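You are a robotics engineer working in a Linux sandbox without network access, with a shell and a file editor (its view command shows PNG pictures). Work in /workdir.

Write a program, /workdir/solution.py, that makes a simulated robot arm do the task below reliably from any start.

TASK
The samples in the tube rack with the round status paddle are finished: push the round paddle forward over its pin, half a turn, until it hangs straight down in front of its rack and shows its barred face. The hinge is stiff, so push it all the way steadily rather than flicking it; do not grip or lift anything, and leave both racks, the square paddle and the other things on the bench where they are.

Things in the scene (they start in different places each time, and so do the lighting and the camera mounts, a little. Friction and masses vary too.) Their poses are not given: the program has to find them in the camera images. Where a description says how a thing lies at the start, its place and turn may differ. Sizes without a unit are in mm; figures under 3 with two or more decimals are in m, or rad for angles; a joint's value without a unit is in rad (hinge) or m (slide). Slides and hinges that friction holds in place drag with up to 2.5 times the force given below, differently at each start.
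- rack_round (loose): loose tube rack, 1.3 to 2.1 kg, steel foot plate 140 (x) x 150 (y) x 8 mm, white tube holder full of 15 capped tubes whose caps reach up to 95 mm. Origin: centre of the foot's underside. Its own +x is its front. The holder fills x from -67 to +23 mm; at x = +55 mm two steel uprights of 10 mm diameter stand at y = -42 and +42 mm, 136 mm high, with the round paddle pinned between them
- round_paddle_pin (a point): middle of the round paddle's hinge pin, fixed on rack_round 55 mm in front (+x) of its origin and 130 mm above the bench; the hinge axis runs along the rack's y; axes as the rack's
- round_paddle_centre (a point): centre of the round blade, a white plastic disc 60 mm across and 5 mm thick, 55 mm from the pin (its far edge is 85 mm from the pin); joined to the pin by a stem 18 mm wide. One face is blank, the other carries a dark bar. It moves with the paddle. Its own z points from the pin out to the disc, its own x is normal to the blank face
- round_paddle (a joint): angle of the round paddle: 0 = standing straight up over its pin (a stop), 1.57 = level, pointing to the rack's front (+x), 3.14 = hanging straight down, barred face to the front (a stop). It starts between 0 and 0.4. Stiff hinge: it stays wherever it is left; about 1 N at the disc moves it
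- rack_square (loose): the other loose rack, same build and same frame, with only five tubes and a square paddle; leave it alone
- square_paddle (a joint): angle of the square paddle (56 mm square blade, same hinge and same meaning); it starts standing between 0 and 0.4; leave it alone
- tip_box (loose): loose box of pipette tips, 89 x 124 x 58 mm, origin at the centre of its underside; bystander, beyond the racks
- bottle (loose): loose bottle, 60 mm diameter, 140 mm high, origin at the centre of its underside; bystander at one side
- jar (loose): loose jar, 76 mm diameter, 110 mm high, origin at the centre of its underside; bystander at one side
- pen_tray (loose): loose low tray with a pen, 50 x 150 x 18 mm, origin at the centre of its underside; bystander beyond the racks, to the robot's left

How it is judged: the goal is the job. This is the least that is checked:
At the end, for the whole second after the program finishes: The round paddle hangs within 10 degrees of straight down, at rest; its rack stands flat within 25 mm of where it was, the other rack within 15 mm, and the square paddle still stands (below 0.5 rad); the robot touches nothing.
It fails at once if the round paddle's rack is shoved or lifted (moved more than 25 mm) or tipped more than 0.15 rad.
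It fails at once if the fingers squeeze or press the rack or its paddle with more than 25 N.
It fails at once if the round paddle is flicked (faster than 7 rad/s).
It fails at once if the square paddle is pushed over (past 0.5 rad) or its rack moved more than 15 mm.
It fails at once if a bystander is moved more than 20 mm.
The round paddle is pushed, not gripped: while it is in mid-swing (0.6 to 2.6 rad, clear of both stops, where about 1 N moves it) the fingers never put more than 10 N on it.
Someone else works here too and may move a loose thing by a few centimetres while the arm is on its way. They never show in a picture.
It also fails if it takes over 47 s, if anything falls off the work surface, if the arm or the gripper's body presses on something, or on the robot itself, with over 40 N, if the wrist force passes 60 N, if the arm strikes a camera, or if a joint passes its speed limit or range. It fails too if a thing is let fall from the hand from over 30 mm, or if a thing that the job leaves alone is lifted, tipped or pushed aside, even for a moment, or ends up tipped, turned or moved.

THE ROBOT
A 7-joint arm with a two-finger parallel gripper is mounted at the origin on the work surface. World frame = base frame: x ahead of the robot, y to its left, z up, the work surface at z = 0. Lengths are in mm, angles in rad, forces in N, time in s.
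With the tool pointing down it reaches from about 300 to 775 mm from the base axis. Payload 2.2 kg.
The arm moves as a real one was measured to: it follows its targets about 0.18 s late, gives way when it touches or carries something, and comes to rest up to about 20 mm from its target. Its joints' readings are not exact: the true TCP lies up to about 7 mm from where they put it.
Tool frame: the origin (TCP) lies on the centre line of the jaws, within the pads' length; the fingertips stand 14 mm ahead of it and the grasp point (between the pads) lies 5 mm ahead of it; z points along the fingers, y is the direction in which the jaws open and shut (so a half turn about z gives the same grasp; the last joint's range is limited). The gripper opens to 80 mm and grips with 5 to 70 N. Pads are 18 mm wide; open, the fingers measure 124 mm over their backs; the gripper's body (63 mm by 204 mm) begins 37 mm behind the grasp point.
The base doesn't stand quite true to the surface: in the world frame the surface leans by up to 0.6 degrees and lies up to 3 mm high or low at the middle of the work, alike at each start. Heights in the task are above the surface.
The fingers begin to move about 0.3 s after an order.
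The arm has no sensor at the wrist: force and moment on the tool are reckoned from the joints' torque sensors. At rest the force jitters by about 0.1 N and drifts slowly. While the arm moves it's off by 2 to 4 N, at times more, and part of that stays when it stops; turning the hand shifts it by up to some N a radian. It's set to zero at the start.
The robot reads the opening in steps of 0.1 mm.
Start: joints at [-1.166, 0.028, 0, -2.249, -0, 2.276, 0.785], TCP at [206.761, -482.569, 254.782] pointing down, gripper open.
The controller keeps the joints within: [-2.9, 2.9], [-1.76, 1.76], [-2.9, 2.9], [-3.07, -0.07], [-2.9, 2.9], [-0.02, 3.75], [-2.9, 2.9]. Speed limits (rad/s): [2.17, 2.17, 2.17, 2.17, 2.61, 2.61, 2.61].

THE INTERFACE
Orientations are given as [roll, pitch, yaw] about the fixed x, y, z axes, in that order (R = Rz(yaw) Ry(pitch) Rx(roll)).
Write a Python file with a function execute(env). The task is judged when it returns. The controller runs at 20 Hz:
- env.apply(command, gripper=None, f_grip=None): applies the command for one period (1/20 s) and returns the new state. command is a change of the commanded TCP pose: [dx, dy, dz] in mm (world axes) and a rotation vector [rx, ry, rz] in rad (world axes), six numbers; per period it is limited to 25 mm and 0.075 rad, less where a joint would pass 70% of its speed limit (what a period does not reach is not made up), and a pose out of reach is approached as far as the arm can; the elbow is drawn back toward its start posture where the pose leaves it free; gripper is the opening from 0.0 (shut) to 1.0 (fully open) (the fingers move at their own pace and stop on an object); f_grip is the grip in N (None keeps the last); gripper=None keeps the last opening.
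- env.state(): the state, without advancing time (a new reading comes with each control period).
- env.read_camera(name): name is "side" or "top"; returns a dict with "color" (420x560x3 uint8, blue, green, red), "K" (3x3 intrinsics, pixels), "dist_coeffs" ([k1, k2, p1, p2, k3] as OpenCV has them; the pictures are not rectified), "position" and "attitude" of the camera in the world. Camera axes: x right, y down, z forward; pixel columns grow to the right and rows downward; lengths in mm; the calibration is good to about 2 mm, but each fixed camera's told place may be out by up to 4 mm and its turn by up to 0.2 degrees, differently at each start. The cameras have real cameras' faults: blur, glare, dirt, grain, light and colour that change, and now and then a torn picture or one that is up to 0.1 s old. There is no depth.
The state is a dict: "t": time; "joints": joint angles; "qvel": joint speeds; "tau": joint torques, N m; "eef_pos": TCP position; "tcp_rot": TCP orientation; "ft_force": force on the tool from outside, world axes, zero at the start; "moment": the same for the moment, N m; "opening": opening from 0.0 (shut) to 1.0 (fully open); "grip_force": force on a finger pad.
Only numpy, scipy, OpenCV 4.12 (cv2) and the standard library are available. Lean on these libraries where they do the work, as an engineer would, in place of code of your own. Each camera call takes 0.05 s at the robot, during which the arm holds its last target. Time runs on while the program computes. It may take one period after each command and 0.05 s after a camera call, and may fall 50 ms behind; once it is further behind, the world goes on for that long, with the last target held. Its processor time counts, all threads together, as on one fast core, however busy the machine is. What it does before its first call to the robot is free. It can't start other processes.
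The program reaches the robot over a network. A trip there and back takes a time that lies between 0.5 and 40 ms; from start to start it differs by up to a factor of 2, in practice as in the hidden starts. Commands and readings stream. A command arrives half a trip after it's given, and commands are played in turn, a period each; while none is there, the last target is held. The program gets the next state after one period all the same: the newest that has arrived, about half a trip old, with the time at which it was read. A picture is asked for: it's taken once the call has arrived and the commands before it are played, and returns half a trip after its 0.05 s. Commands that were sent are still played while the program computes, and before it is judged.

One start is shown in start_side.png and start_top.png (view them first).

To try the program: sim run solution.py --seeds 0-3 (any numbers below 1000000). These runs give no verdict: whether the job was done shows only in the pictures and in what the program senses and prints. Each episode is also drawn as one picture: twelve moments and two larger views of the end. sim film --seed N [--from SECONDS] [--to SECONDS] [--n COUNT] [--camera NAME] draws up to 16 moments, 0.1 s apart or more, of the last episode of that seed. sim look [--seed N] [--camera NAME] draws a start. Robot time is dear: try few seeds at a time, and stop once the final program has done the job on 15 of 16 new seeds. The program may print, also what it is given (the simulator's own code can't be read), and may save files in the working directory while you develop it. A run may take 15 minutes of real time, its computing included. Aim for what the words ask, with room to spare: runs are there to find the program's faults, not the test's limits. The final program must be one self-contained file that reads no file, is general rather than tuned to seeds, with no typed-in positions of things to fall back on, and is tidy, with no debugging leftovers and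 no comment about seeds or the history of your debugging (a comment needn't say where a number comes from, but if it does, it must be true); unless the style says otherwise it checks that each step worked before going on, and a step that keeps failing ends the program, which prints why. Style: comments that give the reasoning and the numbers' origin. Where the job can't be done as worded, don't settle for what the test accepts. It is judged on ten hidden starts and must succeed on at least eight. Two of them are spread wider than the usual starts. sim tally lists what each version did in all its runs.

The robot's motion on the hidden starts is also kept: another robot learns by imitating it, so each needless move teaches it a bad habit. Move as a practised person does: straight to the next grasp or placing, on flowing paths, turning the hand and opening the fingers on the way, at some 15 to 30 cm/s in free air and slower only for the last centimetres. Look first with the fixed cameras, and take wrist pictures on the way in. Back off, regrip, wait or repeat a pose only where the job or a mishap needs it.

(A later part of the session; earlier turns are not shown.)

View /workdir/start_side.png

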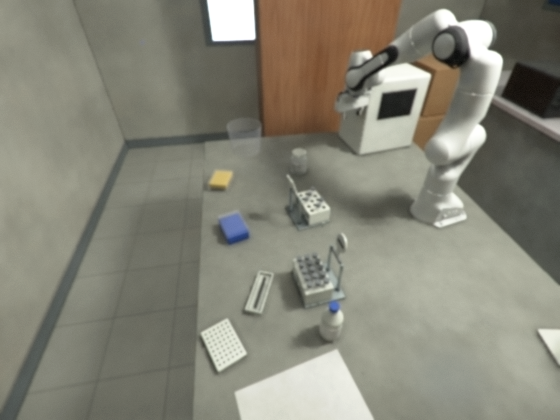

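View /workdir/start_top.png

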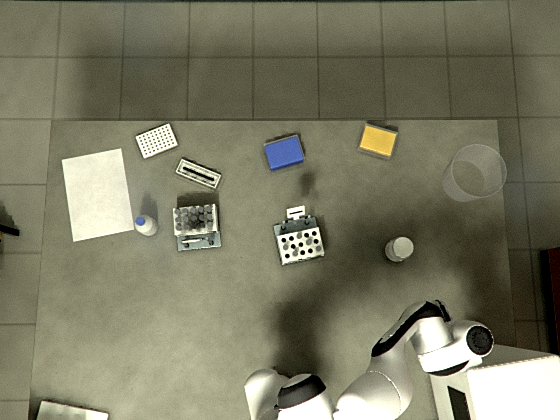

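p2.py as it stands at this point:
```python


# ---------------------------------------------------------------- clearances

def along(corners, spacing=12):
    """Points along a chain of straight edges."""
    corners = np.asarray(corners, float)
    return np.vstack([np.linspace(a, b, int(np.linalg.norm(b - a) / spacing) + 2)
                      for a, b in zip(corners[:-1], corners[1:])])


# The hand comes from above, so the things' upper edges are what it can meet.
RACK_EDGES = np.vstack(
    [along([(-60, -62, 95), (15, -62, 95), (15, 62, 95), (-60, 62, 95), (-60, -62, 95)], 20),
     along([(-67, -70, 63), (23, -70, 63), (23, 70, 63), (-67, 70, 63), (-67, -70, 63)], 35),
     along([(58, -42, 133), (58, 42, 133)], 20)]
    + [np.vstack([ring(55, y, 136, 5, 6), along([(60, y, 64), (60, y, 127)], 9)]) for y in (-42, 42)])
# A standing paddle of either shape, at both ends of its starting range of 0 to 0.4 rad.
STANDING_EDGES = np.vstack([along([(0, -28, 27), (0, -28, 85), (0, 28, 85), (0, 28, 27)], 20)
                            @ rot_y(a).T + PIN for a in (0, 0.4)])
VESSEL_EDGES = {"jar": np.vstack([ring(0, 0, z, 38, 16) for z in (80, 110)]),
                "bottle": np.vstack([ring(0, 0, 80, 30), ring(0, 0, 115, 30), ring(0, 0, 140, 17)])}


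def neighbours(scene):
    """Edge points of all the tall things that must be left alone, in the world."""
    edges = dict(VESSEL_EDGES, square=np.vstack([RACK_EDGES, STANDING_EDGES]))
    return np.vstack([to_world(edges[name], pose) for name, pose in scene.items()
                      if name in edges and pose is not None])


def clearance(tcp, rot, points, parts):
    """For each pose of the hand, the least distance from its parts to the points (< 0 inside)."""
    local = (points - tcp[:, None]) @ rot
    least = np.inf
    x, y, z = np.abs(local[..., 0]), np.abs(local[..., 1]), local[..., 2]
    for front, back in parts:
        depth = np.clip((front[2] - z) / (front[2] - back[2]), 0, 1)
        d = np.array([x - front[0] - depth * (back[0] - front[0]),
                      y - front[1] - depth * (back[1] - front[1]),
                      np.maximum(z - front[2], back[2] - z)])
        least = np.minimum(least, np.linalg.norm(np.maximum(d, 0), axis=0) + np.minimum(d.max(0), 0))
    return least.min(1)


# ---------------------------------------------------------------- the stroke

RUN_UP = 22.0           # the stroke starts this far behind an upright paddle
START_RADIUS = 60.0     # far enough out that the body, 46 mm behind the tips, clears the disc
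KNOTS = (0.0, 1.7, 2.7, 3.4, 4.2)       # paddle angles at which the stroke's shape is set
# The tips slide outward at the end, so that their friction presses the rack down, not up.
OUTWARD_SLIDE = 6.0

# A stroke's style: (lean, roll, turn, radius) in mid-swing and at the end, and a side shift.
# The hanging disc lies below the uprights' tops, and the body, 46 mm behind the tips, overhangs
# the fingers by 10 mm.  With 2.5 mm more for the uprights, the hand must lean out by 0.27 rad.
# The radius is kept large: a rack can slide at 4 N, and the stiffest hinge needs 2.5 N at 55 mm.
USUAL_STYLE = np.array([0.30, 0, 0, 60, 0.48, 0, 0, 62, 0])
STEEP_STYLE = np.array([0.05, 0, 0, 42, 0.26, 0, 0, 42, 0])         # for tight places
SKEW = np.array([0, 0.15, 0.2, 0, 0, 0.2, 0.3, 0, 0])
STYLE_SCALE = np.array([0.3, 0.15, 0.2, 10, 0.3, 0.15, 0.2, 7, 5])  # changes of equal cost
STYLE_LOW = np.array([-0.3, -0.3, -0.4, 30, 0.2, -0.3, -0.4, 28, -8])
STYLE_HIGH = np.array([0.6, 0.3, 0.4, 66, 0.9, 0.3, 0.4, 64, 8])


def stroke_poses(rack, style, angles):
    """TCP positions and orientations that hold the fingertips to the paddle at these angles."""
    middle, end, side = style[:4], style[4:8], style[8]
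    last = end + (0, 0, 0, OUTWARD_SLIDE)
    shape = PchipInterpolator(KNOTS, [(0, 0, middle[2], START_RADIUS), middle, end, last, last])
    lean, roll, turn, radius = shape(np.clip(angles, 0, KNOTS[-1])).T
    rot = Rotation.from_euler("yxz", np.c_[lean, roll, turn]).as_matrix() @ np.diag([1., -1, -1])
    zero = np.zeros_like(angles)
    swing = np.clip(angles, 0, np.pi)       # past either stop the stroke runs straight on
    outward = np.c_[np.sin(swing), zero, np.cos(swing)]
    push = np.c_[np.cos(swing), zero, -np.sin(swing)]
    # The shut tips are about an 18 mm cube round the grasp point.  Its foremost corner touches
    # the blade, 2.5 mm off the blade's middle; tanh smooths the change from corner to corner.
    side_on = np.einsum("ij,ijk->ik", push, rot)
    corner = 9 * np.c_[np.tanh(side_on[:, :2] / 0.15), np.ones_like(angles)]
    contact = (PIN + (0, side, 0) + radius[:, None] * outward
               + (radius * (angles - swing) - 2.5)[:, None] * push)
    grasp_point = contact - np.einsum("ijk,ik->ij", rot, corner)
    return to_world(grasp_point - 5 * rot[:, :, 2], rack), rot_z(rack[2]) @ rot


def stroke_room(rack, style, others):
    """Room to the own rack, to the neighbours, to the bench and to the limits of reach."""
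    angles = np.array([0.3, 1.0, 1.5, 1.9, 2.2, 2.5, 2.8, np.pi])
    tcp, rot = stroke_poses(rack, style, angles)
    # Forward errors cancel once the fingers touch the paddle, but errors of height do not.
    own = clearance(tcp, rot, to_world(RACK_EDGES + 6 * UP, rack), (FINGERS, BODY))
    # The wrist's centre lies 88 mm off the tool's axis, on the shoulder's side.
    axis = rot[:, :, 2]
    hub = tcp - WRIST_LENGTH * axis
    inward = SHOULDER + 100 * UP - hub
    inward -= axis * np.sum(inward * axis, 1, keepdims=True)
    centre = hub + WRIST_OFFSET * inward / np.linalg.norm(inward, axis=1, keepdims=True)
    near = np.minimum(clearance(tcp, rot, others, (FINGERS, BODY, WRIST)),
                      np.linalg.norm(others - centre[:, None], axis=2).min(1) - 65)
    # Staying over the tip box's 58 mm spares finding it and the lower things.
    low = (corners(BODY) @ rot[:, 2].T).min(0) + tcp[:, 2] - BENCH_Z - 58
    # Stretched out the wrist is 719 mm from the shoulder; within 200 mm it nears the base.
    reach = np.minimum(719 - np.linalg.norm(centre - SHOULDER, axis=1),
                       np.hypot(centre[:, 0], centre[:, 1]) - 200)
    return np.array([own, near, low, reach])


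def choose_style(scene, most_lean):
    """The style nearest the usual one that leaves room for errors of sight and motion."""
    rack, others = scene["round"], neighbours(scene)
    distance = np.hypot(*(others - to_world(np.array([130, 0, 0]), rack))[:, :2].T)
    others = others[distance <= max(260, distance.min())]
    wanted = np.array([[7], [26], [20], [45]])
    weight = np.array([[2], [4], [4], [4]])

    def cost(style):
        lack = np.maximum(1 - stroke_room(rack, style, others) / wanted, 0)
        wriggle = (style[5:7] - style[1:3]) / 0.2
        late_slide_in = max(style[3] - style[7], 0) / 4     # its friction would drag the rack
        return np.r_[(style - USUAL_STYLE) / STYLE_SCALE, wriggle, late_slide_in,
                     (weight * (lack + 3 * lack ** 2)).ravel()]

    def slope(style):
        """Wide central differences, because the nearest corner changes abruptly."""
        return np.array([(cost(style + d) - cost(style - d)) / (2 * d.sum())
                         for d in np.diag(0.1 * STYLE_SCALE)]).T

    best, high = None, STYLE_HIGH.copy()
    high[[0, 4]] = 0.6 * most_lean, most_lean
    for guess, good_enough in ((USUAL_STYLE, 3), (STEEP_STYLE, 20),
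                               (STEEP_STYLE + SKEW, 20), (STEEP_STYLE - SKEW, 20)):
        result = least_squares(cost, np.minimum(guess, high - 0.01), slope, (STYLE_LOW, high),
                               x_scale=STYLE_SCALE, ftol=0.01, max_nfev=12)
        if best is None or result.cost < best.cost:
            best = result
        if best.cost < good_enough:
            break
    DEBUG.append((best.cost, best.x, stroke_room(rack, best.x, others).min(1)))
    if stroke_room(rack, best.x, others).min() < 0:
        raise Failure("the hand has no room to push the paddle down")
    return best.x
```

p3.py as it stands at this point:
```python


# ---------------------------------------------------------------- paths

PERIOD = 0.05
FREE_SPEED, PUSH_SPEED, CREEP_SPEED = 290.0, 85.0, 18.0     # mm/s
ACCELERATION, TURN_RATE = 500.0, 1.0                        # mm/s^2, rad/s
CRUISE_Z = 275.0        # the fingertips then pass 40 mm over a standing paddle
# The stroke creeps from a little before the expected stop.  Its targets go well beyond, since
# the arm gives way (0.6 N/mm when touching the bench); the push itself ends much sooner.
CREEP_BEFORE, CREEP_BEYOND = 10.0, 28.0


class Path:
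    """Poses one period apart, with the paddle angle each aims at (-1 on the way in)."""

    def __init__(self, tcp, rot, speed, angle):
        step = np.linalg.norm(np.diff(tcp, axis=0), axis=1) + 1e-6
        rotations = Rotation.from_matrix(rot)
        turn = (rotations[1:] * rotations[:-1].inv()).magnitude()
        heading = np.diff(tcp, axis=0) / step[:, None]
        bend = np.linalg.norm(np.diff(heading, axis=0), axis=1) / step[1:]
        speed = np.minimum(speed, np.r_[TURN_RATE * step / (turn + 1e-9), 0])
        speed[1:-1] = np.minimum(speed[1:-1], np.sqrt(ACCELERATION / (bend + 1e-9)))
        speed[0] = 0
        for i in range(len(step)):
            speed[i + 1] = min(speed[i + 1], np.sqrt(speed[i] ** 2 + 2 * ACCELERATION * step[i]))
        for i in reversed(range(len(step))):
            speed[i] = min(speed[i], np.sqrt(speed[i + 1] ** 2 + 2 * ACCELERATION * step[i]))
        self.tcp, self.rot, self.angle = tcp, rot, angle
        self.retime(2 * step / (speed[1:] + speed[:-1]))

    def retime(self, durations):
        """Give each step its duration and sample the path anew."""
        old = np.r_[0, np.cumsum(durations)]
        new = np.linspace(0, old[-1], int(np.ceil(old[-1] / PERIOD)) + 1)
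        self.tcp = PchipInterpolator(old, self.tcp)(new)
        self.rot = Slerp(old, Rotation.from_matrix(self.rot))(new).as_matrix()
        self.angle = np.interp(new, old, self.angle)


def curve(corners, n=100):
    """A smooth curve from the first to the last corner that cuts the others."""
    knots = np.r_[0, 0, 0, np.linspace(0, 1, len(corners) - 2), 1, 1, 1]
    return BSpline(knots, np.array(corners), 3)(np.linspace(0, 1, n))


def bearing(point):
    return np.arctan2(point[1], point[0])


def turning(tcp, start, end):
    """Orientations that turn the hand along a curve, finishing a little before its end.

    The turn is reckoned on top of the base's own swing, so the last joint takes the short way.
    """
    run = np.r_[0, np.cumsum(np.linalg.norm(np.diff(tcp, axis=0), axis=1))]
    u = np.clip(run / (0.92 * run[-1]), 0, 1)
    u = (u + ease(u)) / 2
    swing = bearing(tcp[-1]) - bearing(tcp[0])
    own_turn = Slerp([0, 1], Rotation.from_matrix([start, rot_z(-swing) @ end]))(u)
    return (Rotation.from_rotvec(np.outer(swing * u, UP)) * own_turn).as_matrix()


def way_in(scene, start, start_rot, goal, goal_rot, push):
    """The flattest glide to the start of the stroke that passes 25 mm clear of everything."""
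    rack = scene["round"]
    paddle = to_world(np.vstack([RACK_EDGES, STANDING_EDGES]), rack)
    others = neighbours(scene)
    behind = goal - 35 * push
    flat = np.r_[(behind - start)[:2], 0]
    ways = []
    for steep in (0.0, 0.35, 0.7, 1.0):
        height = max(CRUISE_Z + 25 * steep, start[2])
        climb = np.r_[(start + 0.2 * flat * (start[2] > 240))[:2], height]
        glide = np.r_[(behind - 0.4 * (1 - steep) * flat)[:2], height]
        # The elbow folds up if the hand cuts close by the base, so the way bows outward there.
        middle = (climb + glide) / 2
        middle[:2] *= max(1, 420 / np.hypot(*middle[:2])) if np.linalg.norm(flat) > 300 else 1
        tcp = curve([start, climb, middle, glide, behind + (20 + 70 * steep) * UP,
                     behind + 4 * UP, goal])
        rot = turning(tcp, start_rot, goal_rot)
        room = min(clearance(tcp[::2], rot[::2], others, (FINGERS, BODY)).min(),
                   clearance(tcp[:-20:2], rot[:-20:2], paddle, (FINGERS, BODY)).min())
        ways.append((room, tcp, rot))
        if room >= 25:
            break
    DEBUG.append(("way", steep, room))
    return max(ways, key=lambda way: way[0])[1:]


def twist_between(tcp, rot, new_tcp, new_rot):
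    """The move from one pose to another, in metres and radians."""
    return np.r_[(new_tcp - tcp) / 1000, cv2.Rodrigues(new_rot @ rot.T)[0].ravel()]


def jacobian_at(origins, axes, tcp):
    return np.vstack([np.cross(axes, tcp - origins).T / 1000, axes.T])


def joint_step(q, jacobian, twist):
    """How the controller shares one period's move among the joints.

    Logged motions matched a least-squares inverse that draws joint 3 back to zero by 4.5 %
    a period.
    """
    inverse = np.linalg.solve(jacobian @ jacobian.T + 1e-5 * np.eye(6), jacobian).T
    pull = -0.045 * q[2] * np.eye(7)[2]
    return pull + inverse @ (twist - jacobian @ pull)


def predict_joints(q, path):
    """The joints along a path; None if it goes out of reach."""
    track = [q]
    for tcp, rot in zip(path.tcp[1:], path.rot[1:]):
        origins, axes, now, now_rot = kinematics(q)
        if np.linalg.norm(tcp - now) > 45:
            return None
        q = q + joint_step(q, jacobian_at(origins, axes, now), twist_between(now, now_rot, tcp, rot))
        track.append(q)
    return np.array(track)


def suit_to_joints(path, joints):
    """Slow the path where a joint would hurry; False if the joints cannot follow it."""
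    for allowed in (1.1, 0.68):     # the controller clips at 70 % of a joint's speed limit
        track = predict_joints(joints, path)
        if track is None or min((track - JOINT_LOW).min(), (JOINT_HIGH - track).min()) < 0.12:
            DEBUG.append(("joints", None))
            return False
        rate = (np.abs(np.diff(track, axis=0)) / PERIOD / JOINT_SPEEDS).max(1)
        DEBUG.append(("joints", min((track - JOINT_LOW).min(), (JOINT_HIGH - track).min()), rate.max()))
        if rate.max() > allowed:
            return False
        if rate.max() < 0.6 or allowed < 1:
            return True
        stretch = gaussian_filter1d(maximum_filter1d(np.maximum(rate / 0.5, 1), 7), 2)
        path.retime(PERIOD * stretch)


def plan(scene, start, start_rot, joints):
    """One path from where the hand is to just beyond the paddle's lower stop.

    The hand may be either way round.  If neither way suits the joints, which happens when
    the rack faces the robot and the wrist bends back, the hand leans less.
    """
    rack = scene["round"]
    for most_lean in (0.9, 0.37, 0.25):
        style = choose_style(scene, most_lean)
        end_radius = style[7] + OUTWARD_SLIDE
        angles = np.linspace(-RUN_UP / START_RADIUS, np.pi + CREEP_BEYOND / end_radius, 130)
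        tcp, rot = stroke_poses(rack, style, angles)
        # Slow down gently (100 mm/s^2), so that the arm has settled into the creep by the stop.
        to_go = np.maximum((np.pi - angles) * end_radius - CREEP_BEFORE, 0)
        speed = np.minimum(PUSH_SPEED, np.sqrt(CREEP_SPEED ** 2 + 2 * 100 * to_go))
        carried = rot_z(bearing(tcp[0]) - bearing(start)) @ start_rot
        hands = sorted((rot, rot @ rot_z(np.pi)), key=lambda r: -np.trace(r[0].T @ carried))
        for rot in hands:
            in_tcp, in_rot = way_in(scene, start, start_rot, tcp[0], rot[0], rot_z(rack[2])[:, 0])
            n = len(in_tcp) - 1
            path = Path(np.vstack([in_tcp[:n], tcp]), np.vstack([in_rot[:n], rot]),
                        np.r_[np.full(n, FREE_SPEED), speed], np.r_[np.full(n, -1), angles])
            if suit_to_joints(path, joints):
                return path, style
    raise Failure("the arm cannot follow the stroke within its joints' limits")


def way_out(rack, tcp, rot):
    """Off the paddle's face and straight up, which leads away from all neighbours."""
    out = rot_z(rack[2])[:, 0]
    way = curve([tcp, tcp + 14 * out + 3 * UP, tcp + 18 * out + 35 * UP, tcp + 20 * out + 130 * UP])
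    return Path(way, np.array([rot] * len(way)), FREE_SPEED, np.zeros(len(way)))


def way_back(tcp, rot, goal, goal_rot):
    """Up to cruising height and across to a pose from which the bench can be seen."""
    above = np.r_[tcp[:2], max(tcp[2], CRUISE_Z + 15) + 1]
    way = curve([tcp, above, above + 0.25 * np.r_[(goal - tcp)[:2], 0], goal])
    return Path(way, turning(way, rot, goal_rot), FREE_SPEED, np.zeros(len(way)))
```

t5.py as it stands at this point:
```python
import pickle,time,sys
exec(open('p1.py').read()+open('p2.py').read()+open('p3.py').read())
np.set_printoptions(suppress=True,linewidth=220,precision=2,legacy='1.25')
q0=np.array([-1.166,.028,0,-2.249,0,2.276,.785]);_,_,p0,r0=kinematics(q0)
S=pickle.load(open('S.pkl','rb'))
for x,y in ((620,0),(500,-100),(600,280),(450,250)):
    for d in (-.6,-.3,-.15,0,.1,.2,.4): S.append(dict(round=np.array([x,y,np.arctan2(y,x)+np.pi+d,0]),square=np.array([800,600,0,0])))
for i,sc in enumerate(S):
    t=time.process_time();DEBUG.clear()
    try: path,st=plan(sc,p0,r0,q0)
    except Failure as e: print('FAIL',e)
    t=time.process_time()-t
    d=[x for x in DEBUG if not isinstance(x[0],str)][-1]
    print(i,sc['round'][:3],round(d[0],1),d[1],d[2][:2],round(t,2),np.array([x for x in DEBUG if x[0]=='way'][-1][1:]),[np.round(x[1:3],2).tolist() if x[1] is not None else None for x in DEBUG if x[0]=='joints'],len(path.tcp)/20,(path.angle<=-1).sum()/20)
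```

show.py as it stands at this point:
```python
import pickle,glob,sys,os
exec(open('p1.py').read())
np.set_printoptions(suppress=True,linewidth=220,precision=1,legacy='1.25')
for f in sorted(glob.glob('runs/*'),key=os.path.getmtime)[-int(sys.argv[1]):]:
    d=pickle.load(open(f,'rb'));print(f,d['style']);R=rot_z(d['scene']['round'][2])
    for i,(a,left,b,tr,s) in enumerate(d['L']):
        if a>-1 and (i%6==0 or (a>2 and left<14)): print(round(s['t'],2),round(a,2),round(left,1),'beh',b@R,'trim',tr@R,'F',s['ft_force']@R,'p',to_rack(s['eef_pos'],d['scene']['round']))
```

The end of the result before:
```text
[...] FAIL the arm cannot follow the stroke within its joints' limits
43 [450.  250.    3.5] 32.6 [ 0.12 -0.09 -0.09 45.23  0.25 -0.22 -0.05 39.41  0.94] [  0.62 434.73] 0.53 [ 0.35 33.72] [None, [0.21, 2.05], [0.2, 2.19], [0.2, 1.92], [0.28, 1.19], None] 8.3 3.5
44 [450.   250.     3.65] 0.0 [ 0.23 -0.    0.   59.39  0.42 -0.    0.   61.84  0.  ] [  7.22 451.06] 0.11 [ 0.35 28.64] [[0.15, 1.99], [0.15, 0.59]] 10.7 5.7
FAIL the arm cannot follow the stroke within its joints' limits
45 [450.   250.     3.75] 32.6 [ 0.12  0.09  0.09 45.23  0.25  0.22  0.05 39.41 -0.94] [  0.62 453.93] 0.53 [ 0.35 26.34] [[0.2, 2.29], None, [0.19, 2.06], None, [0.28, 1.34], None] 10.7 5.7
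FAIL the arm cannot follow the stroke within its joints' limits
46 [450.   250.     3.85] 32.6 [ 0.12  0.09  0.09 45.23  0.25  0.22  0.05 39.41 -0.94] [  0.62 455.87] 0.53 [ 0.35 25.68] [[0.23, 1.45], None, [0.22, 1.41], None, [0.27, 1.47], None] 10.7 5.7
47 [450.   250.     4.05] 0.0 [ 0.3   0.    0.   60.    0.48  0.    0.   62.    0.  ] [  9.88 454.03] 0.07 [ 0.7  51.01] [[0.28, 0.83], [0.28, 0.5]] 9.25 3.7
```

```bash
cd /workdir; python3 - <<'E'
s=open('p2.py').read()
s=s.replace('''    DEBUG.append((best.cost, best.x, stroke_room(rack, best.x, others).min(1)))
    if stroke_room(rack, best.x, others).min() < 0:
        raise Failure("the hand has no room to push the paddle down")
    return best.x
''','''    DEBUG.append((best.cost, best.x, stroke_room(rack, best.x, others).min(1)))
    return best.x


def styles(scene):
    """Styles that have room, the best first.

    The later ones are for a rack that faces the robot.  Leaning out then lines the hand up with
    the forearm, where the wrist would spin; a little roll, or less lean, steers round that.
    """
    others = neighbours(scene)
    for most_lean in (0.9, 0.36, 0.26):
        best = choose_style(scene, most_lean)
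        for roll in (0, 0.1, -0.1, 0.2, -0.2, 0.3, -0.3):
            style = best + roll * np.array([0, 0.6, 0, 0, 0, 1, 0, 0, 0])
            own, near, low, reach = stroke_room(scene["round"], style, others).min(1)
            if min(own, low, reach) > 0 and near > (18 if roll else 5):
                yield style
''')
open('p2.py','w').write(s)
s=open('p3.py').read()
s=s.replace('''    for most_lean in (0.9, 0.37, 0.25):
        style = choose_style(scene, most_lean)
''','''    for style in styles(scene):
''').replace('''    The hand may be either way round.  If neither way suits the joints, which happens when
    the rack faces the robot and the wrist bends back, the hand leans less.
''','''    The hand may be either way round; the way that turns it less is tried first.
''').replace("the arm cannot follow the stroke within its joints' limits","no stroke clears the things around the rack within the arm's limits")
open('p3.py','w').write(s)
s=open('t5.py').read().replace("d[1],d[2]","st,d[2]").replace("((620,0),(500,-100),(600,280),(450,250))","((500,-100),(450,250),(520,0),(460,-200))").replace("for x in DEBUG if x[0]=='joints']","for x in DEBUG if x[0]=='joints'][-3:]");open('t5.py','w').write(s)
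E
export OMP_NUM_THREADS=1 OPENBLAS_NUM_THREADS=1; python3 t5.py | tail -n +21| cut -c1-210;  cat p1.py p2.py p3.py p4.py hook.py > dev.py;  sim run dev.py --seeds 0-3 | grep -v "'moved', '";  sed -i 's/i%6==0 or (a>2 and left<14)/i%6==0 or (a>2 and left<14 and i%2==0)/' show.py; python3 show.py 4
```

```text
20 [ 500.   -100.      2.34] 0.0 [ 0.3   0.    0.   60.    0.48  0.    0.   62.    0.  ] [  9.88 526.38] 0.08 [ 0.   60.98] [None, [0.33, 0.59]] 9.2 4.15
21 [ 500.   -100.      2.64] 0.0 [ 0.29  0.06 -0.   59.82  0.46  0.1  -0.   61.96 -0.04] [  9.08 563.54] 0.22 [ 0.   53.17] [None, [0.25, 0.83], [0.25, 0.49]] 10.05 4.45
22 [ 500.   -100.      2.79] 0.1 [ 0.23  0.13 -0.   59.35  0.42  0.21  0.   61.77 -0.09] [  6.98 575.61] 0.29 [ 0.   44.27] [None, [0.25, 1.0], [0.25, 0.49]] 8.2 2.5
23 [ 500.   -100.      2.94] 0.1 [ 0.2   0.18  0.   59.26  0.41  0.3   0.   61.1  -0.  ] [  6.62 588.98] 0.47 [ 0.   35.76] [None, [0.24, 1.09], [0.25, 0.49]] 8.25 2.5
24 [ 500.   -100.      3.04] 0.1 [ 0.21 -0.12 -0.   59.27  0.41 -0.21 -0.   61.5   0.08] [  6.77 599.19] 0.37 [ 0.   29.88] [None, [0.24, 1.05], [0.24, 0.5]] 8.2 2.5
25 [ 500.   -100.      3.14] 0.0 [ 0.24 -0.07  0.   59.44  0.43 -0.11  0.   61.86  0.08] [  7.31 609.9 ] 0.24 [ 0.35 40.29] [None, [0.24, 1.08], [0.24, 0.49]] 8.3 2.55
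26 [ 500.   -100.      3.34] 0.0 [ 0.3   0.    0.   60.    0.48  0.    0.   62.    0.  ] [  9.88 633.94] 0.07 [ 0.35 35.49] [[0.26, 0.84], [0.26, 0.5]] 8.15 2.55
27 [450.   250.     3.05] 0.0 [ 0.3   0.    0.   60.    0.48  0.    0.   62.    0.  ] [  9.88 386.54] 0.08 [ 0.   48.48] [None, [0.34, 0.58]] 10.15 5.1
28 [450.   250.     3.35] 0.0 [ 0.3   0.06  0.   60.    0.48  0.1   0.   62.    0.  ] [  9.88 422.63] 0.18 [ 0. 31.] [None, [0.26, 0.85], [0.26, 0.49]] 11.0 5.4
29 [450.  250.    3.5] 0.0 [ 0.25  0.12 -0.   59.57  0.44  0.2  -0.   61.89 -0.05] [  8.01 437.71] 0.31 [ 0.35 33.1 ] [None, [0.25, 0.96], [0.24, 0.49]] 9.25 3.55
30 [450.   250.     3.65] 0.0 [ 0.23 -0.    0.   59.39  0.42 -0.    0.   61.84  0.  ] [  7.22 451.06] 0.12 [ 0.35 28.64] [[0.15, 1.99], [0.15, 0.59]] 10.7 5.7
31 [450.   250.     3.75] 0.0 [ 0.25 -0.12  0.   59.45  0.43 -0.2   0.   61.86  0.04] [  7.44 453.22] 0.39 [ 0.35 26.58] [None, [0.26, 0.96], [0.26, 0.5]] 9.2 3.55
32 [450.   250.     3.85] 0.0 [ 0.27 -0.06  0.   59.66  0.45 -0.1   0.   61.92  0.05] [  8.44 454.89] 0.26 [ 0.35 25.72] [None, [0.25, 1.0], [0.25, 0.5]] 9.3 3.55
33 [450.   250.     4.05] 0.0 [ 0.3   0.    0.   60.    0.48  0.    0.   62.    0.  ] [  9.88 454.03] 0.08 [ 0.7  51.01] [[0.28, 0.83], [0.28, 0.5]] 9.25 3.7
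34 [520.     0.     2.54] 0.0 [ 0.3   0.    0.   60.    0.48  0.    0.   62.    0.  ] [  9.88 457.02] 0.08 [ 0.   59.08] [None, [0.36, 0.57]] 9.5 4.45
35 [520.     0.     2.84] 0.0 [ 0.3   0.06  0.   60.    0.48  0.1   0.   62.    0.  ] [  9.88 483.83] 0.19 [ 0.   46.97] [None, [0.28, 0.82], [0.28, 0.49]] 10.3 4.75
36 [520.     0.     2.99] 0.0 [ 0.29  0.12 -0.   59.82  0.46  0.2  -0.   61.95 -0.02] [  9.09 498.28] 0.44 [ 0.   37.08] [[0.14, 3.51], [0.19, 0.88], [0.19, 0.49]] 8.45 2.8
37 [520.     0.     3.14] 0.0 [ 0.26  0.18  0.   59.62  0.45  0.3   0.   61.93  0.  ] [  8.56 514.41] 0.47 [ 0.   28.13] [None, [0.26, 0.93], [0.26, 0.49]] 8.6 2.8
38 [520.     0.     3.24] 0.0 [ 0.28 -0.12  0.   59.69  0.45 -0.2   0.   61.93  0.02] [  8.67 526.12] 0.37 [ 0.35 37.08] [None, [0.27, 0.91], [0.27, 0.5]] 8.5 2.85
39 [520.     0.     3.34] 0.0 [ 0.3  -0.06  0.   59.99  0.48 -0.1   0.   62.    0.  ] [  9.8  538.69] 0.23 [ 0.35 34.34] [None, [0.26, 0.95], [0.26, 0.5]] 8.6 2.85
40 [520.     0.     3.54] 0.0 [ 0.3   0.    0.   60.    0.48  0.    0.   62.    0.  ] [  9.88 563.27] 0.07 [ 0.35 30.68] [[0.29, 0.83], [0.29, 0.5]] 8.4 2.85
41 [ 460.   -200.      2.13] 0.0 [ 0.3   0.    0.   60.    0.48  0.    0.   62.    0.  ] [  9.88 602.27] 0.1 [ 0.   61.83] [None, [0.3, 0.61], [0.3, 0.5]] 9.1 3.85
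42 [ 460.   -200.      2.43] 0.1 [ 0.24  0.07 -0.   59.41  0.42  0.11 -0.   61.85 -0.14] [  7.07 644.31] 0.18 [ 0.   57.79] [[0.21, 1.4], [0.14, 1.01], [0.14, 0.49]] 7.8 2.1
43 [ 460.   -200.      2.58] 0.3 [ 0.18  0.14 -0.01 57.69  0.4   0.23  0.   59.5  -0.61] [  6.37 662.49] 0.33 [ 0.   51.39] [None, [0.23, 1.03], [0.23, 0.49]] 7.75 2.1
44 [ 460.   -200.      2.73] 0.4 [ 0.14 -0.18  0.   58.31  0.38 -0.3   0.   59.44 -0.  ] [  6.15 678.58] 0.58 [ 0.   44.26] [[0.23, 1.12], [0.23, 1.06], [0.23, 0.49]] 7.85 2.15
45 [ 460.   -200.      2.83] 0.4 [ 0.16 -0.18  0.   58.88  0.38 -0.3   0.   59.62  0.29] [  6.2  686.39] 0.45 [ 0.   38.93] [None, [0.24, 0.88], [0.24, 0.5]] 7.65 2.15
46 [ 460.   -200.      2.93] 0.2 [ 0.18 -0.13 -0.   58.9   0.4  -0.22 -0.01 60.88  0.29] [  6.53 696.23] 0.36 [ 0.   33.63] [None, [0.24, 0.9], [0.24, 0.49]] 7.7 2.15
47 [ 460.   -200.      3.13] 0.0 [ 0.29 -0.    0.   59.94  0.48 -0.    0.   61.98  0.02] [  9.65 715.86] 0.1 [ 0.35 42.35] [[0.24, 0.88], [0.24, 0.5]] 7.85 2.2
seed 0: ran (13.11 s, 0.83 s of it while the program computed)
  peaks (forces smoothed over 0.04 s; joint_speed as a share of its limit): {'wrist_N': 6.56, 'joint_speed': 0.48}
  printed:
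    The paddle is down, against its stop.
    ('cam', array([3.45, 0.57, 0.  ]))
    [[1.3, 0.77], [1.46, 0.17]]
    [[0.62, 0.36], [0.72, 0.44]]
    ('round', 0.5)
     room [  5.15  22.    32.87 201.16]
    round [495.36 253.29   2.32   0.15] style [ 0.08 -0.12 -0.12 39.73  0.37 -0.27 -0.17 36.94  2.72] ['round', 'square', 'bottle', 'jar']
    ('outcome', 'felt', 10.025, -3.558015621779988)
    ('side', 0.53, array([-1.2,  2.9, -3. ]), -0.04)
    ('top', 0.49, array([-1.7,  0.4, -3. ]), -0.0)
    [-0.29 -0.28 -0.29 -0.3  -0.29 -0.29 -0.31 -0.33 -0.3  -0.25 -0.17  0.  ]
seed 1: ran (11.18 s, 0.53 s of it while the program computed)
  peaks (forces smoothed over 0.04 s; joint_speed as a share of its limit): {'wrist_N': 5.09, 'joint_speed': 0.27}
  printed:
    The paddle is down, against its stop.
    ('cam', array([-2.3 ,  8.62,  0.  ]))
    [[0.87, 1.99], [0.43, 1.39]]
    [[0.87, 0.6], [0.76, 0.44]]
    ('round', 0.59)
     room [  6.63  24.92  35.67 225.29]
    round [ 496.49 -114.19    1.4     0.28] style [ 0.18  0.01 -0.06 58.4   0.45  0.   -0.05 61.06  0.02] ['round', 'square', 'bottle', 'jar']
    ('outcome', 'felt', 8.1833, -2.854154397114792)
    ('side', 0.59, array([ 1.2, -2.2, -3. ]), 0.01)
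    ('top', 0.68, array([-0.6,  0. , -3. ]), -0.01)
    [-0.23 -0.23 -0.21 -0.23 -0.17 -0.18 -0.11 -0.1  -0.13 -0.14 -0.01  0.  ]
seed 2: ran (10.58 s, 0.38 s of it while the program computed)
  peaks (forces smoothed over 0.04 s; joint_speed as a share of its limit): {'wrist_N': 3.98, 'joint_speed': 0.28}
  printed:
    The paddle is down, against its stop.
    ('cam', array([ 6.32, -1.72,  0.  ]))
    [[1.64, 1.01], [1.12, 0.3]]
    [[0.53, 0.77], [0.52, 1.47]]
    ('round', 0.55)
     room [  9.88  77.61  33.52 129.85]
    round [441.54 165.55   0.11   0.27] style [ 0.3   0.    0.   60.    0.48  0.    0.   62.    0.  ] ['round', 'square', 'bottle', 'jar']
    ('outcome', 'felt', 7.575, 1.7205532456145112)
    ('side', 0.82, array([ 8.8,  1.9, -3. ]), 0.03)
    ('top', -0.0, array([ 0.,  0., -3.]), 0.0)
    [-0.06 -0.06 -0.06 -0.06 -0.02 -0.05 -0.11 -0.06 -0.07 -0.19 -0.1   0.  ]
seed 3: ran (10.67 s, 0.51 s of it while the program computed)
  peaks (forces smoothed over 0.04 s; joint_speed as a share of its limit): {'wrist_N': 3.9, 'joint_speed': 0.27}
  printed:
    The paddle is down, against its stop.
    ('cam', array([ 0.  , -6.32,  0.  ]))
    [[1.41, 0.8], [0.89, 0.38]]
    [[0.85, 0.56], [0.94, 0.36]]
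    ('round', 0.6)
     room [  9.88 179.71  33.52 115.  ]
    round [ 554.28 -249.42    0.88    0.23] style [ 0.3   0.    0.   60.    0.48  0.    0.   62.    0.  ] ['round', 'square', 'bottle', 'jar']
    ('outcome', 'felt', 7.65, -4.859672455859749)
    ('side', 0.74, array([-7.1, -0.4, -3. ]), -0.02)
    ('top', 0.62, array([-0.2,  0.1, -3. ]), -0.01)
    [-0.49 -0.48 -0.47 -0.47 -0.57 -0.65 -0.73 -0.71 -0.63 -0.44  0.   -0.1 ]
seed 0 drawn, picture: /workdir/pics/film_35_0.png
seed 1 drawn, picture: /workdir/pics/film_35_1.png
seed 2 drawn, picture: /workdir/pics/film_35_2.png
seed 3 drawn, picture: /workdir/pics/film_35_3.png
4 run
runs/r_554_-249.pkl [ 0.3  0.   0.  60.   0.5  0.   0.  62.   0. ]
3.65 -0.23 -62.6 beh [-0.9 -1.4  3.7] trim [-1.9 -1.   0.3] F [-3.8  0.8 -0.9] p [  9.3   1.4 202.4]
3.95 0.18 -34.6 beh [-0.4  1.2  1.9] trim [-2.3 -1.1  1.7] F [-1.2  2.  -2.2] p [ 37.4  -1.2 202.1]
4.25 0.59 -11.6 beh [ 1.9  0.3 -1.6] trim [-2.  -0.8  1.7] F [-3.4  0.1 -1.8] p [ 60.3  -0.3 204.1]
4.55 1.0 11.6 beh [ 1.6  0.4 -0.8] trim [-1.3 -0.7  1.2] F [-3.5 -0.4 -1.3] p [ 83.5  -0.4 192.8]
4.85 1.42 29.4 beh [ 0.7 -0.   0.4] trim [-0.9 -0.6  1.1] F [-3.2  0.5 -1. ] p [101.4   0.  173. ]
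5.15 1.82 38.4 beh [ 0.  -0.5  1. ] trim [-0.8 -0.6  1.4] F [-3.8  0.8 -2. ] p [110.3   0.5 148.7]
5.45 2.16 44.9 beh [ 0.2 -0.6  0.8] trim [-0.8 -0.9  1.7] F [-2.6 -1.2 -0.2] p [116.9   0.6 124.5]
5.75 2.57 45.1 beh [-1.  -1.1  0.7] trim [-0.8 -1.1  1.9] F [-2.3 -0.1 -0.2] p [117.1   1.1 100.4]
6.05 2.86 29.3 beh [-1.8 -0.6  1.5] trim [-1.4 -1.6  2.4] F [-0.3  2.6 -0.5] p [101.3   0.6  82.6]
6.35 3.0 14.6 beh [-0.7  0.8  1.9] trim [-1.9 -1.4  3.4] F [-1.3  1.6 -2.1] p [86.6 -0.8 74.7]
6.45 3.03 12.4 beh [-1.3  0.6  1.1] trim [-1.9 -1.3  3.7] F [-1.6  1.2 -1. ] p [84.3 -0.6 74.2]
6.55 3.06 10.7 beh [-1.7  0.5  0.7] trim [-1.9 -1.2  3.9] F [-0.9  1.7 -0.7] p [82.7 -0.5 73.8]
6.65 3.08 9.0 beh [-1.7  0.5  0.5] trim [-1.9 -1.1  4. ] F [0.1 1.7 0.2] p [81.  -0.5 73.4]
6.75 3.11 7.2 beh [-1.6  0.5  0.4] trim [-1.9 -1.   4.1] F [-0.8  1.1 -0.8] p [79.2 -0.5 72.9]
6.85 3.14 5.5 beh [-1.6  0.4  0.3] trim [-1.9 -1.   4.1] F [-2.6  2.1 -2.4] p [77.4 -0.4 72.5]
6.95 3.16 3.7 beh [-1.6  0.4  0.2] trim [-1.9 -0.9  4.2] F [-2.4  1.5 -2.6] p [75.7 -0.4 72.2]
7.05 3.19 2.0 beh [-1.5  0.3  0.1] trim [-1.9 -0.8  4.2] F [-2.7  0.3 -1.8] p [73.9 -0.3 71.9]
7.15 3.22 0.1 beh [-1.5  0.3  0.1] trim [-1.9 -0.8  4.3] F [-2.  -0.  -2.8] p [72.1 -0.3 71.6]
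7.25 3.24 -1.7 beh [-1.4  0.3  0. ] trim [-1.9 -0.7  4.3] F [-1.6 -0.8 -1.9] p [70.2 -0.3 71.4]
7.35 3.27 -3.6 beh [-1.3  0.3 -0.1] trim [-1.9 -0.7  4.3] F [-2.2  0.8 -3. ] p [68.4 -0.3 71.2]
7.45 3.3 -4.7 beh [-2.   0.3 -0.2] trim [-1.9 -0.6  4.2] F [-1.1  2.1 -2.8] p [67.3 -0.3 71.1]
7.55 3.32 -4.7 beh [-3.7  0.2 -0.4] trim [-1.9 -0.6  4.2] F [-0.4  0.6 -3.5] p [67.2 -0.2 71.2]
7.65 3.35 -4.9 beh [-5.4  0.2 -0.5] trim [-1.9 -0.5  4.1] F [ 0.8 -0.  -2.6] p [67.1 -0.2 71.1]
runs/r_441_165.pkl [ 0.3  0.   0.  60.   0.5  0.   0.  62.   0. ]
3.88 -0.82 -79.5 beh [ 0.3 -1.1 -0.5] trim [ 0.6  0.1 -0.9] F [-0.3  0.3 -0.2] p [ -7.5  -1.6 211.3]
4.17 0.01 -44.4 beh [-1.  -0.9  0.5] trim [ 0.9 -0.4 -1.1] F [-1.1  0.5  0.6] p [ 27.6   0.9 203.5]
4.47 0.42 -19.5 beh [-0.4 -0.5  0.7] trim [ 0.4 -0.5 -0.7] F [ 1.4  1.  -0. ] p [ 52.4   0.5 203.3]
4.78 0.84 4.2 beh [ 0.2 -0.7 -1. ] trim [ 0.4 -0.8 -0.8] F [ 1.4  0.3 -0.1] p [ 76.2   0.7 198.4]
5.08 1.26 24.8 beh [-0.5 -0.6 -1.3] trim [ 0.4 -1.  -1.2] F [0.9 1.1 2. ] p [ 96.8   0.6 183. ]
5.38 1.67 37.2 beh [-1.   0.5  0.9] trim [ 0.1 -1.1 -1.4] F [-1.3  2.9  1.1] p [109.2  -0.5 158.5]
5.67 2.02 41.3 beh [0.3 1.9 2.3] trim [-0.1 -0.7 -0.8] F [-0.   0.1  1.4] p [113.3  -1.9 132.3]
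5.97 2.42 46.2 beh [1.3 2.3 0.7] trim [ 0.2  0.  -0.3] F [-0.5  0.8  1.2] p [118.1  -2.3 109.5]
6.28 2.77 35.0 beh [-0.8  1.1  2.4] trim [0.4 0.7 0.3] F [ 1.7 -1.4 -1.5] p [107.   -1.1  86.7]
6.58 2.97 20.3 beh [-2.2 -0.4  2.2] trim [-0.4  0.9  1.5] F [ 0.6  0.5 -0.6] p [92.3  0.4 76.5]
6.78 3.03 13.2 beh [-1.8 -0.3  0.6] trim [-0.4  0.8  2. ] F [ 2.9  0.1 -1.2] p [85.1  0.3 74.9]
6.88 3.06 10.8 beh [-1.6 -0.2  0.3] trim [-0.4  0.7  2.1] F [2.4 1.6 0.3] p [82.7  0.2 74.3]
6.97 3.08 8.9 beh [-1.4 -0.2 -0. ] trim [-0.4  0.7  2.1] F [1.1 1.4 0. ] p [80.8  0.2 74. ]
7.08 3.11 7.2 beh [-1.4 -0.2 -0.3] trim [-0.4  0.7  2.1] F [ 0.4  0.2 -0.9] p [79.1  0.2 73.7]
7.17 3.14 5.5 beh [-1.5 -0.2 -0.6] trim [-0.4  0.6  2. ] F [0.1 1.9 0.8] p [77.5  0.2 73.5]
7.28 3.16 3.8 beh [-1.5 -0.2 -0.9] trim [-0.4  0.6  1.9] F [-0.8  1.3  1. ] p [75.8  0.2 73.3]
7.38 3.19 2.1 beh [-1.6 -0.2 -1.1] trim [-0.4  0.6  1.8] F [1.4 3.1 0.3] p [74.1  0.2 73.1]
7.47 3.22 1.9 beh [-3.1 -0.2 -1.6] trim [-0.4  0.5  1.5] F [ 2.2  2.7 -0.4] p [73.9  0.2 73.3]
7.58 3.24 1.7 beh [-4.7 -0.2 -1.9] trim [-0.4  0.5  1.3] F [2.6 2.1 0.2] p [73.7  0.2 73.3]
runs/r_496_-114.pkl [ 0.2  0.  -0.1 58.4  0.5  0.  -0.  61.1  0. ]
4.38 -0.04 -47.7 beh [-1.2 -0.1  3.8] trim [-1.2 -1.7  0.9] F [ 9.4  4.8 -1.4] p [ 24.1  -2.7 200.2]
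4.68 0.38 -25.7 beh [2.3 0.2 3.3] trim [-1.2 -1.7  2.1] F [ 7.8  4.8 -0.6] p [ 46.1  -3.  200.5]
4.98 0.81 -3.1 beh [ 3.9 -1.2 -1.2] trim [-0.3 -1.7  2.6] F [4.4 2.5 0.8] p [ 68.8  -1.2 198.1]
5.28 1.24 17.9 beh [ 2.8 -2.3 -3.1] trim [ 1.  -2.3  1.8] F [7.4 2.  0.4] p [ 89.7   0.9 184.4]
5.58 1.65 32.4 beh [ 0.6 -2.7 -2.8] trim [ 1.6 -3.3  0.9] F [6.1 4.1 1.4] p [104.2   2.7 162.1]
5.88 2.0 42.1 beh [ 0.8  1.2 -1.3] trim [ 1.8 -3.7  0.1] F [8.8 5.  0.7] p [113.9  -0.4 137.4]
6.18 2.41 49.1 beh [-2.1  2.6 -1.8] trim [ 1.8 -2.9 -0.3] F [ 8.3  3.7 -0.2] p [120.9  -1.4 113.8]
6.48 2.77 39.1 beh [-5.4  2.2 -0.1] trim [ 0.4 -2.  -0.9] F [ 9.6 -0.  -1.4] p [110.9  -0.6  90.8]
6.78 2.97 19.7 beh [-1.7  2.1  2.1] trim [-1.7 -0.9 -0.4] F [11.4  2.5 -1.1] p [91.5 -0.1 77.9]
6.98 3.03 10.9 beh [0.4 1.8 1.8] trim [-1.7 -0.2  0.3] F [11.5  0.7 -0.6] p [82.7  0.2 75. ]
7.08 3.06 8.5 beh [0.7 1.8 1.5] trim [-1.7  0.1  0.6] F [ 9.3  1.7 -2.1] p [80.3  0.2 74.4]
7.18 3.08 7.0 beh [0.4 1.8 1.2] trim [-1.7  0.4  0.9] F [10.1  3.3 -2. ] p [78.8  0.3 74.1]
7.28 3.11 6.0 beh [-0.2  1.7  0.9] trim [-1.7  0.7  1.1] F [ 9.8  3.3 -1.2] p [77.8  0.3 73.8]
7.38 3.14 5.1 beh [-1.1  1.7  0.6] trim [-1.7  1.   1.2] F [ 9.1  2.7 -0.2] p [76.9  0.4 73.6]
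7.48 3.16 4.0 beh [-1.7  1.5  0.3] trim [-1.7  1.3  1.3] F [10.7  4.1 -0.7] p [75.8  0.5 73.4]
7.58 3.19 2.6 beh [-2.1  1.3  0.2] trim [-1.7  1.6  1.4] F [10.8  3.3 -0.4] p [74.5  0.7 73.1]
7.68 3.22 1.1 beh [-2.3  1.1  0.3] trim [-1.7  1.8  1.4] F [10.7  1.4 -0.5] p [72.9  1.  72.7]
7.78 3.24 -0.6 beh [-2.4  0.9  0.4] trim [-1.7  2.   1.5] F [10.7  1.3  0.8] p [71.2  1.2 72.4]
7.88 3.27 -2.4 beh [-2.4  0.6  0.5] trim [-1.7  2.1  1.5] F [10.7  1.5 -0.5] p [69.4  1.4 72.1]
7.98 3.3 -2.6 beh [-3.9  0.8  0.4] trim [-1.7  2.2  1.6] F [11.2  1.6  1.8] p [69.2  1.3 71.9]
8.08 3.32 -2.7 beh [-5.6  0.8  0.2] trim [-1.7  2.4  1.7] F [12.3  2.3  2.3] p [69.1  1.3 71.9]
8.18 3.35 -2.9 beh [-7.3  0.7 -0. ] trim [-1.7  2.5  1.7] F [13.2  1.8  2.1] p [69.   1.4 72. ]
runs/r_495_253.pkl [ 0.1 -0.1 -0.1 39.7  0.4 -0.3 -0.2 36.9  2.7]
5.58 -0.87 -80.4 beh [-1.3  0.2  4.5] trim [-0.8 -1.2 -0.4] F [-8.2  7.9 -1.2] p [ -8.    1.4 206.9]
5.88 -0.02 -48.0 beh [-0.2  2.4  4.3] trim [-0.9 -0.8  1.3] F [-8.5  8.5 -2. ] p [ 24.3  -4.7 199.7]
6.17 0.41 -23.5 beh [0.1 0.8 0.3] trim [-1.  -0.2  2.3] F [-9.4  7.8 -0.5] p [ 48.8  -3.  201.9]
6.47 0.91 -4.5 beh [ 2.4  1.1 -4.7] trim [-0.4  0.1  1.6] F [-8.   8.3  2.3] p [ 67.8  -2.8 193.5]
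6.78 1.47 12.4 beh [-1.   0.6 -6. ] trim [-0.1  0.5 -0.4] F [-5.7  9.4  2.1] p [ 84.8  -1.6 173.9]
7.08 1.81 20.7 beh [ 0.3  0.  -1.8] trim [-0.9  0.6 -2.2] F [-8.8  8.2  2. ] p [ 93.1  -1.  147.8]
7.38 2.17 22.8 beh [ 6.4 -0.8 -1. ] trim [ 1.1  0.4 -2.5] F [-9.1  9.6  3.1] p [ 95.2  -0.9 134. ]
7.67 2.5 26.2 beh [-1.3 -2.2 -2. ] trim [ 2.8 -0.1 -3.4] F [-6.4  8.1  2.4] p [ 98.5   1.5 121.4]
7.97 2.79 24.5 beh [-6.7 -1.9  0.6] trim [ 0.6 -1.4 -3.8] F [-6.8  9.1  2.8] p [ 96.9   4.8 108.9]
8.28 2.96 15.9 beh [-6.  -0.1  1.2] trim [ 0.1 -2.  -3.3] F [-5.   8.5  2.8] p [ 88.3   7.3 101.5]
8.47 3.04 12.7 beh [-5.8  0.6  0.7] trim [ 0.1 -1.9 -2.9] F [-5.9  7.9  2.1] p [85.   7.8 99.6]
8.57 3.08 11.5 beh [-6.1  0.8  0.3] trim [ 0.1 -1.8 -2.8] F [-5.   7.6  1.9] p [83.9  8.  98.9]
8.68 3.13 10.2 beh [-6.2  1.2  0. ] trim [ 0.1 -1.7 -2.8] F [-5.3  8.6  2. ] p [82.5  7.9 98.3]
8.78 3.17 8.4 beh [-6.   1.7 -0. ] trim [ 0.1 -1.4 -2.8] F [-5.7  8.3  2. ] p [80.8  7.8 97.5]
8.88 3.21 6.4 beh [-5.5  2.  -0. ] trim [ 0.1 -1.1 -2.8] F [-4.5  9.   2.4] p [78.7  7.7 96.8]
8.97 3.25 4.4 beh [-5.3  2.1  0.1] trim [ 0.1 -0.7 -2.8] F [-6.1 11.3  3.3] p [76.8  7.7 96.1]
9.07 3.29 2.8 beh [-5.4  2.1  0.3] trim [ 0.1 -0.4 -2.7] F [-5.2 12.6  2.7] p [75.2  7.7 95.4]
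9.18 3.33 1.4 beh [-5.7  2.1  0.5] trim [ 0.1  0.  -2.7] F [-4.5 10.3  3.3] p [73.8  7.7 94.8]
9.28 3.37 -0.0 beh [-6.   2.1  0.6] trim [ 0.1  0.4 -2.6] F [-4.2 10.5  4.8] p [72.4  7.8 94.3]
9.38 3.41 -1.5 beh [-6.3  2.   0.7] trim [ 0.1  0.7 -2.5] F [-4.9  8.5  2.6] p [70.8  7.8 94.1]
9.47 3.45 -2.9 beh [-6.7  2.   0.6] trim [ 0.1  1.1 -2.4] F [-5.6  9.6  1.3] p [69.5  7.8 94. ]
9.57 3.49 -3.2 beh [-8.2  2.   0.5] trim [ 0.1  1.5 -2.3] F [-4.3  9.8  0.6] p [69.2  7.8 94. ]
9.68 3.54 -3.3 beh [-9.9  2.   0.5] trim [ 0.1  1.8 -2.2] F [-4.  10.6  0.4] p [69.1  7.8 94.1]
9.78 3.58 -3.3 beh [-11.6   2.    0.4] trim [ 0.1  2.2 -2.1] F [-3.5 10.8 -0.1] p [69.   7.8 94.1]
9.88 3.62 -3.4 beh [-13.3   2.    0.4] trim [ 0.1  2.5 -2. ] F [-2.9 10.5 -0.1] p [69.   7.8 94.1]
9.97 3.66 -3.5 beh [-15.    2.    0.4] trim [ 0.1  2.9 -1.9] F [-2.3 11.1  0.1] p [68.9  7.8 94.1]
```

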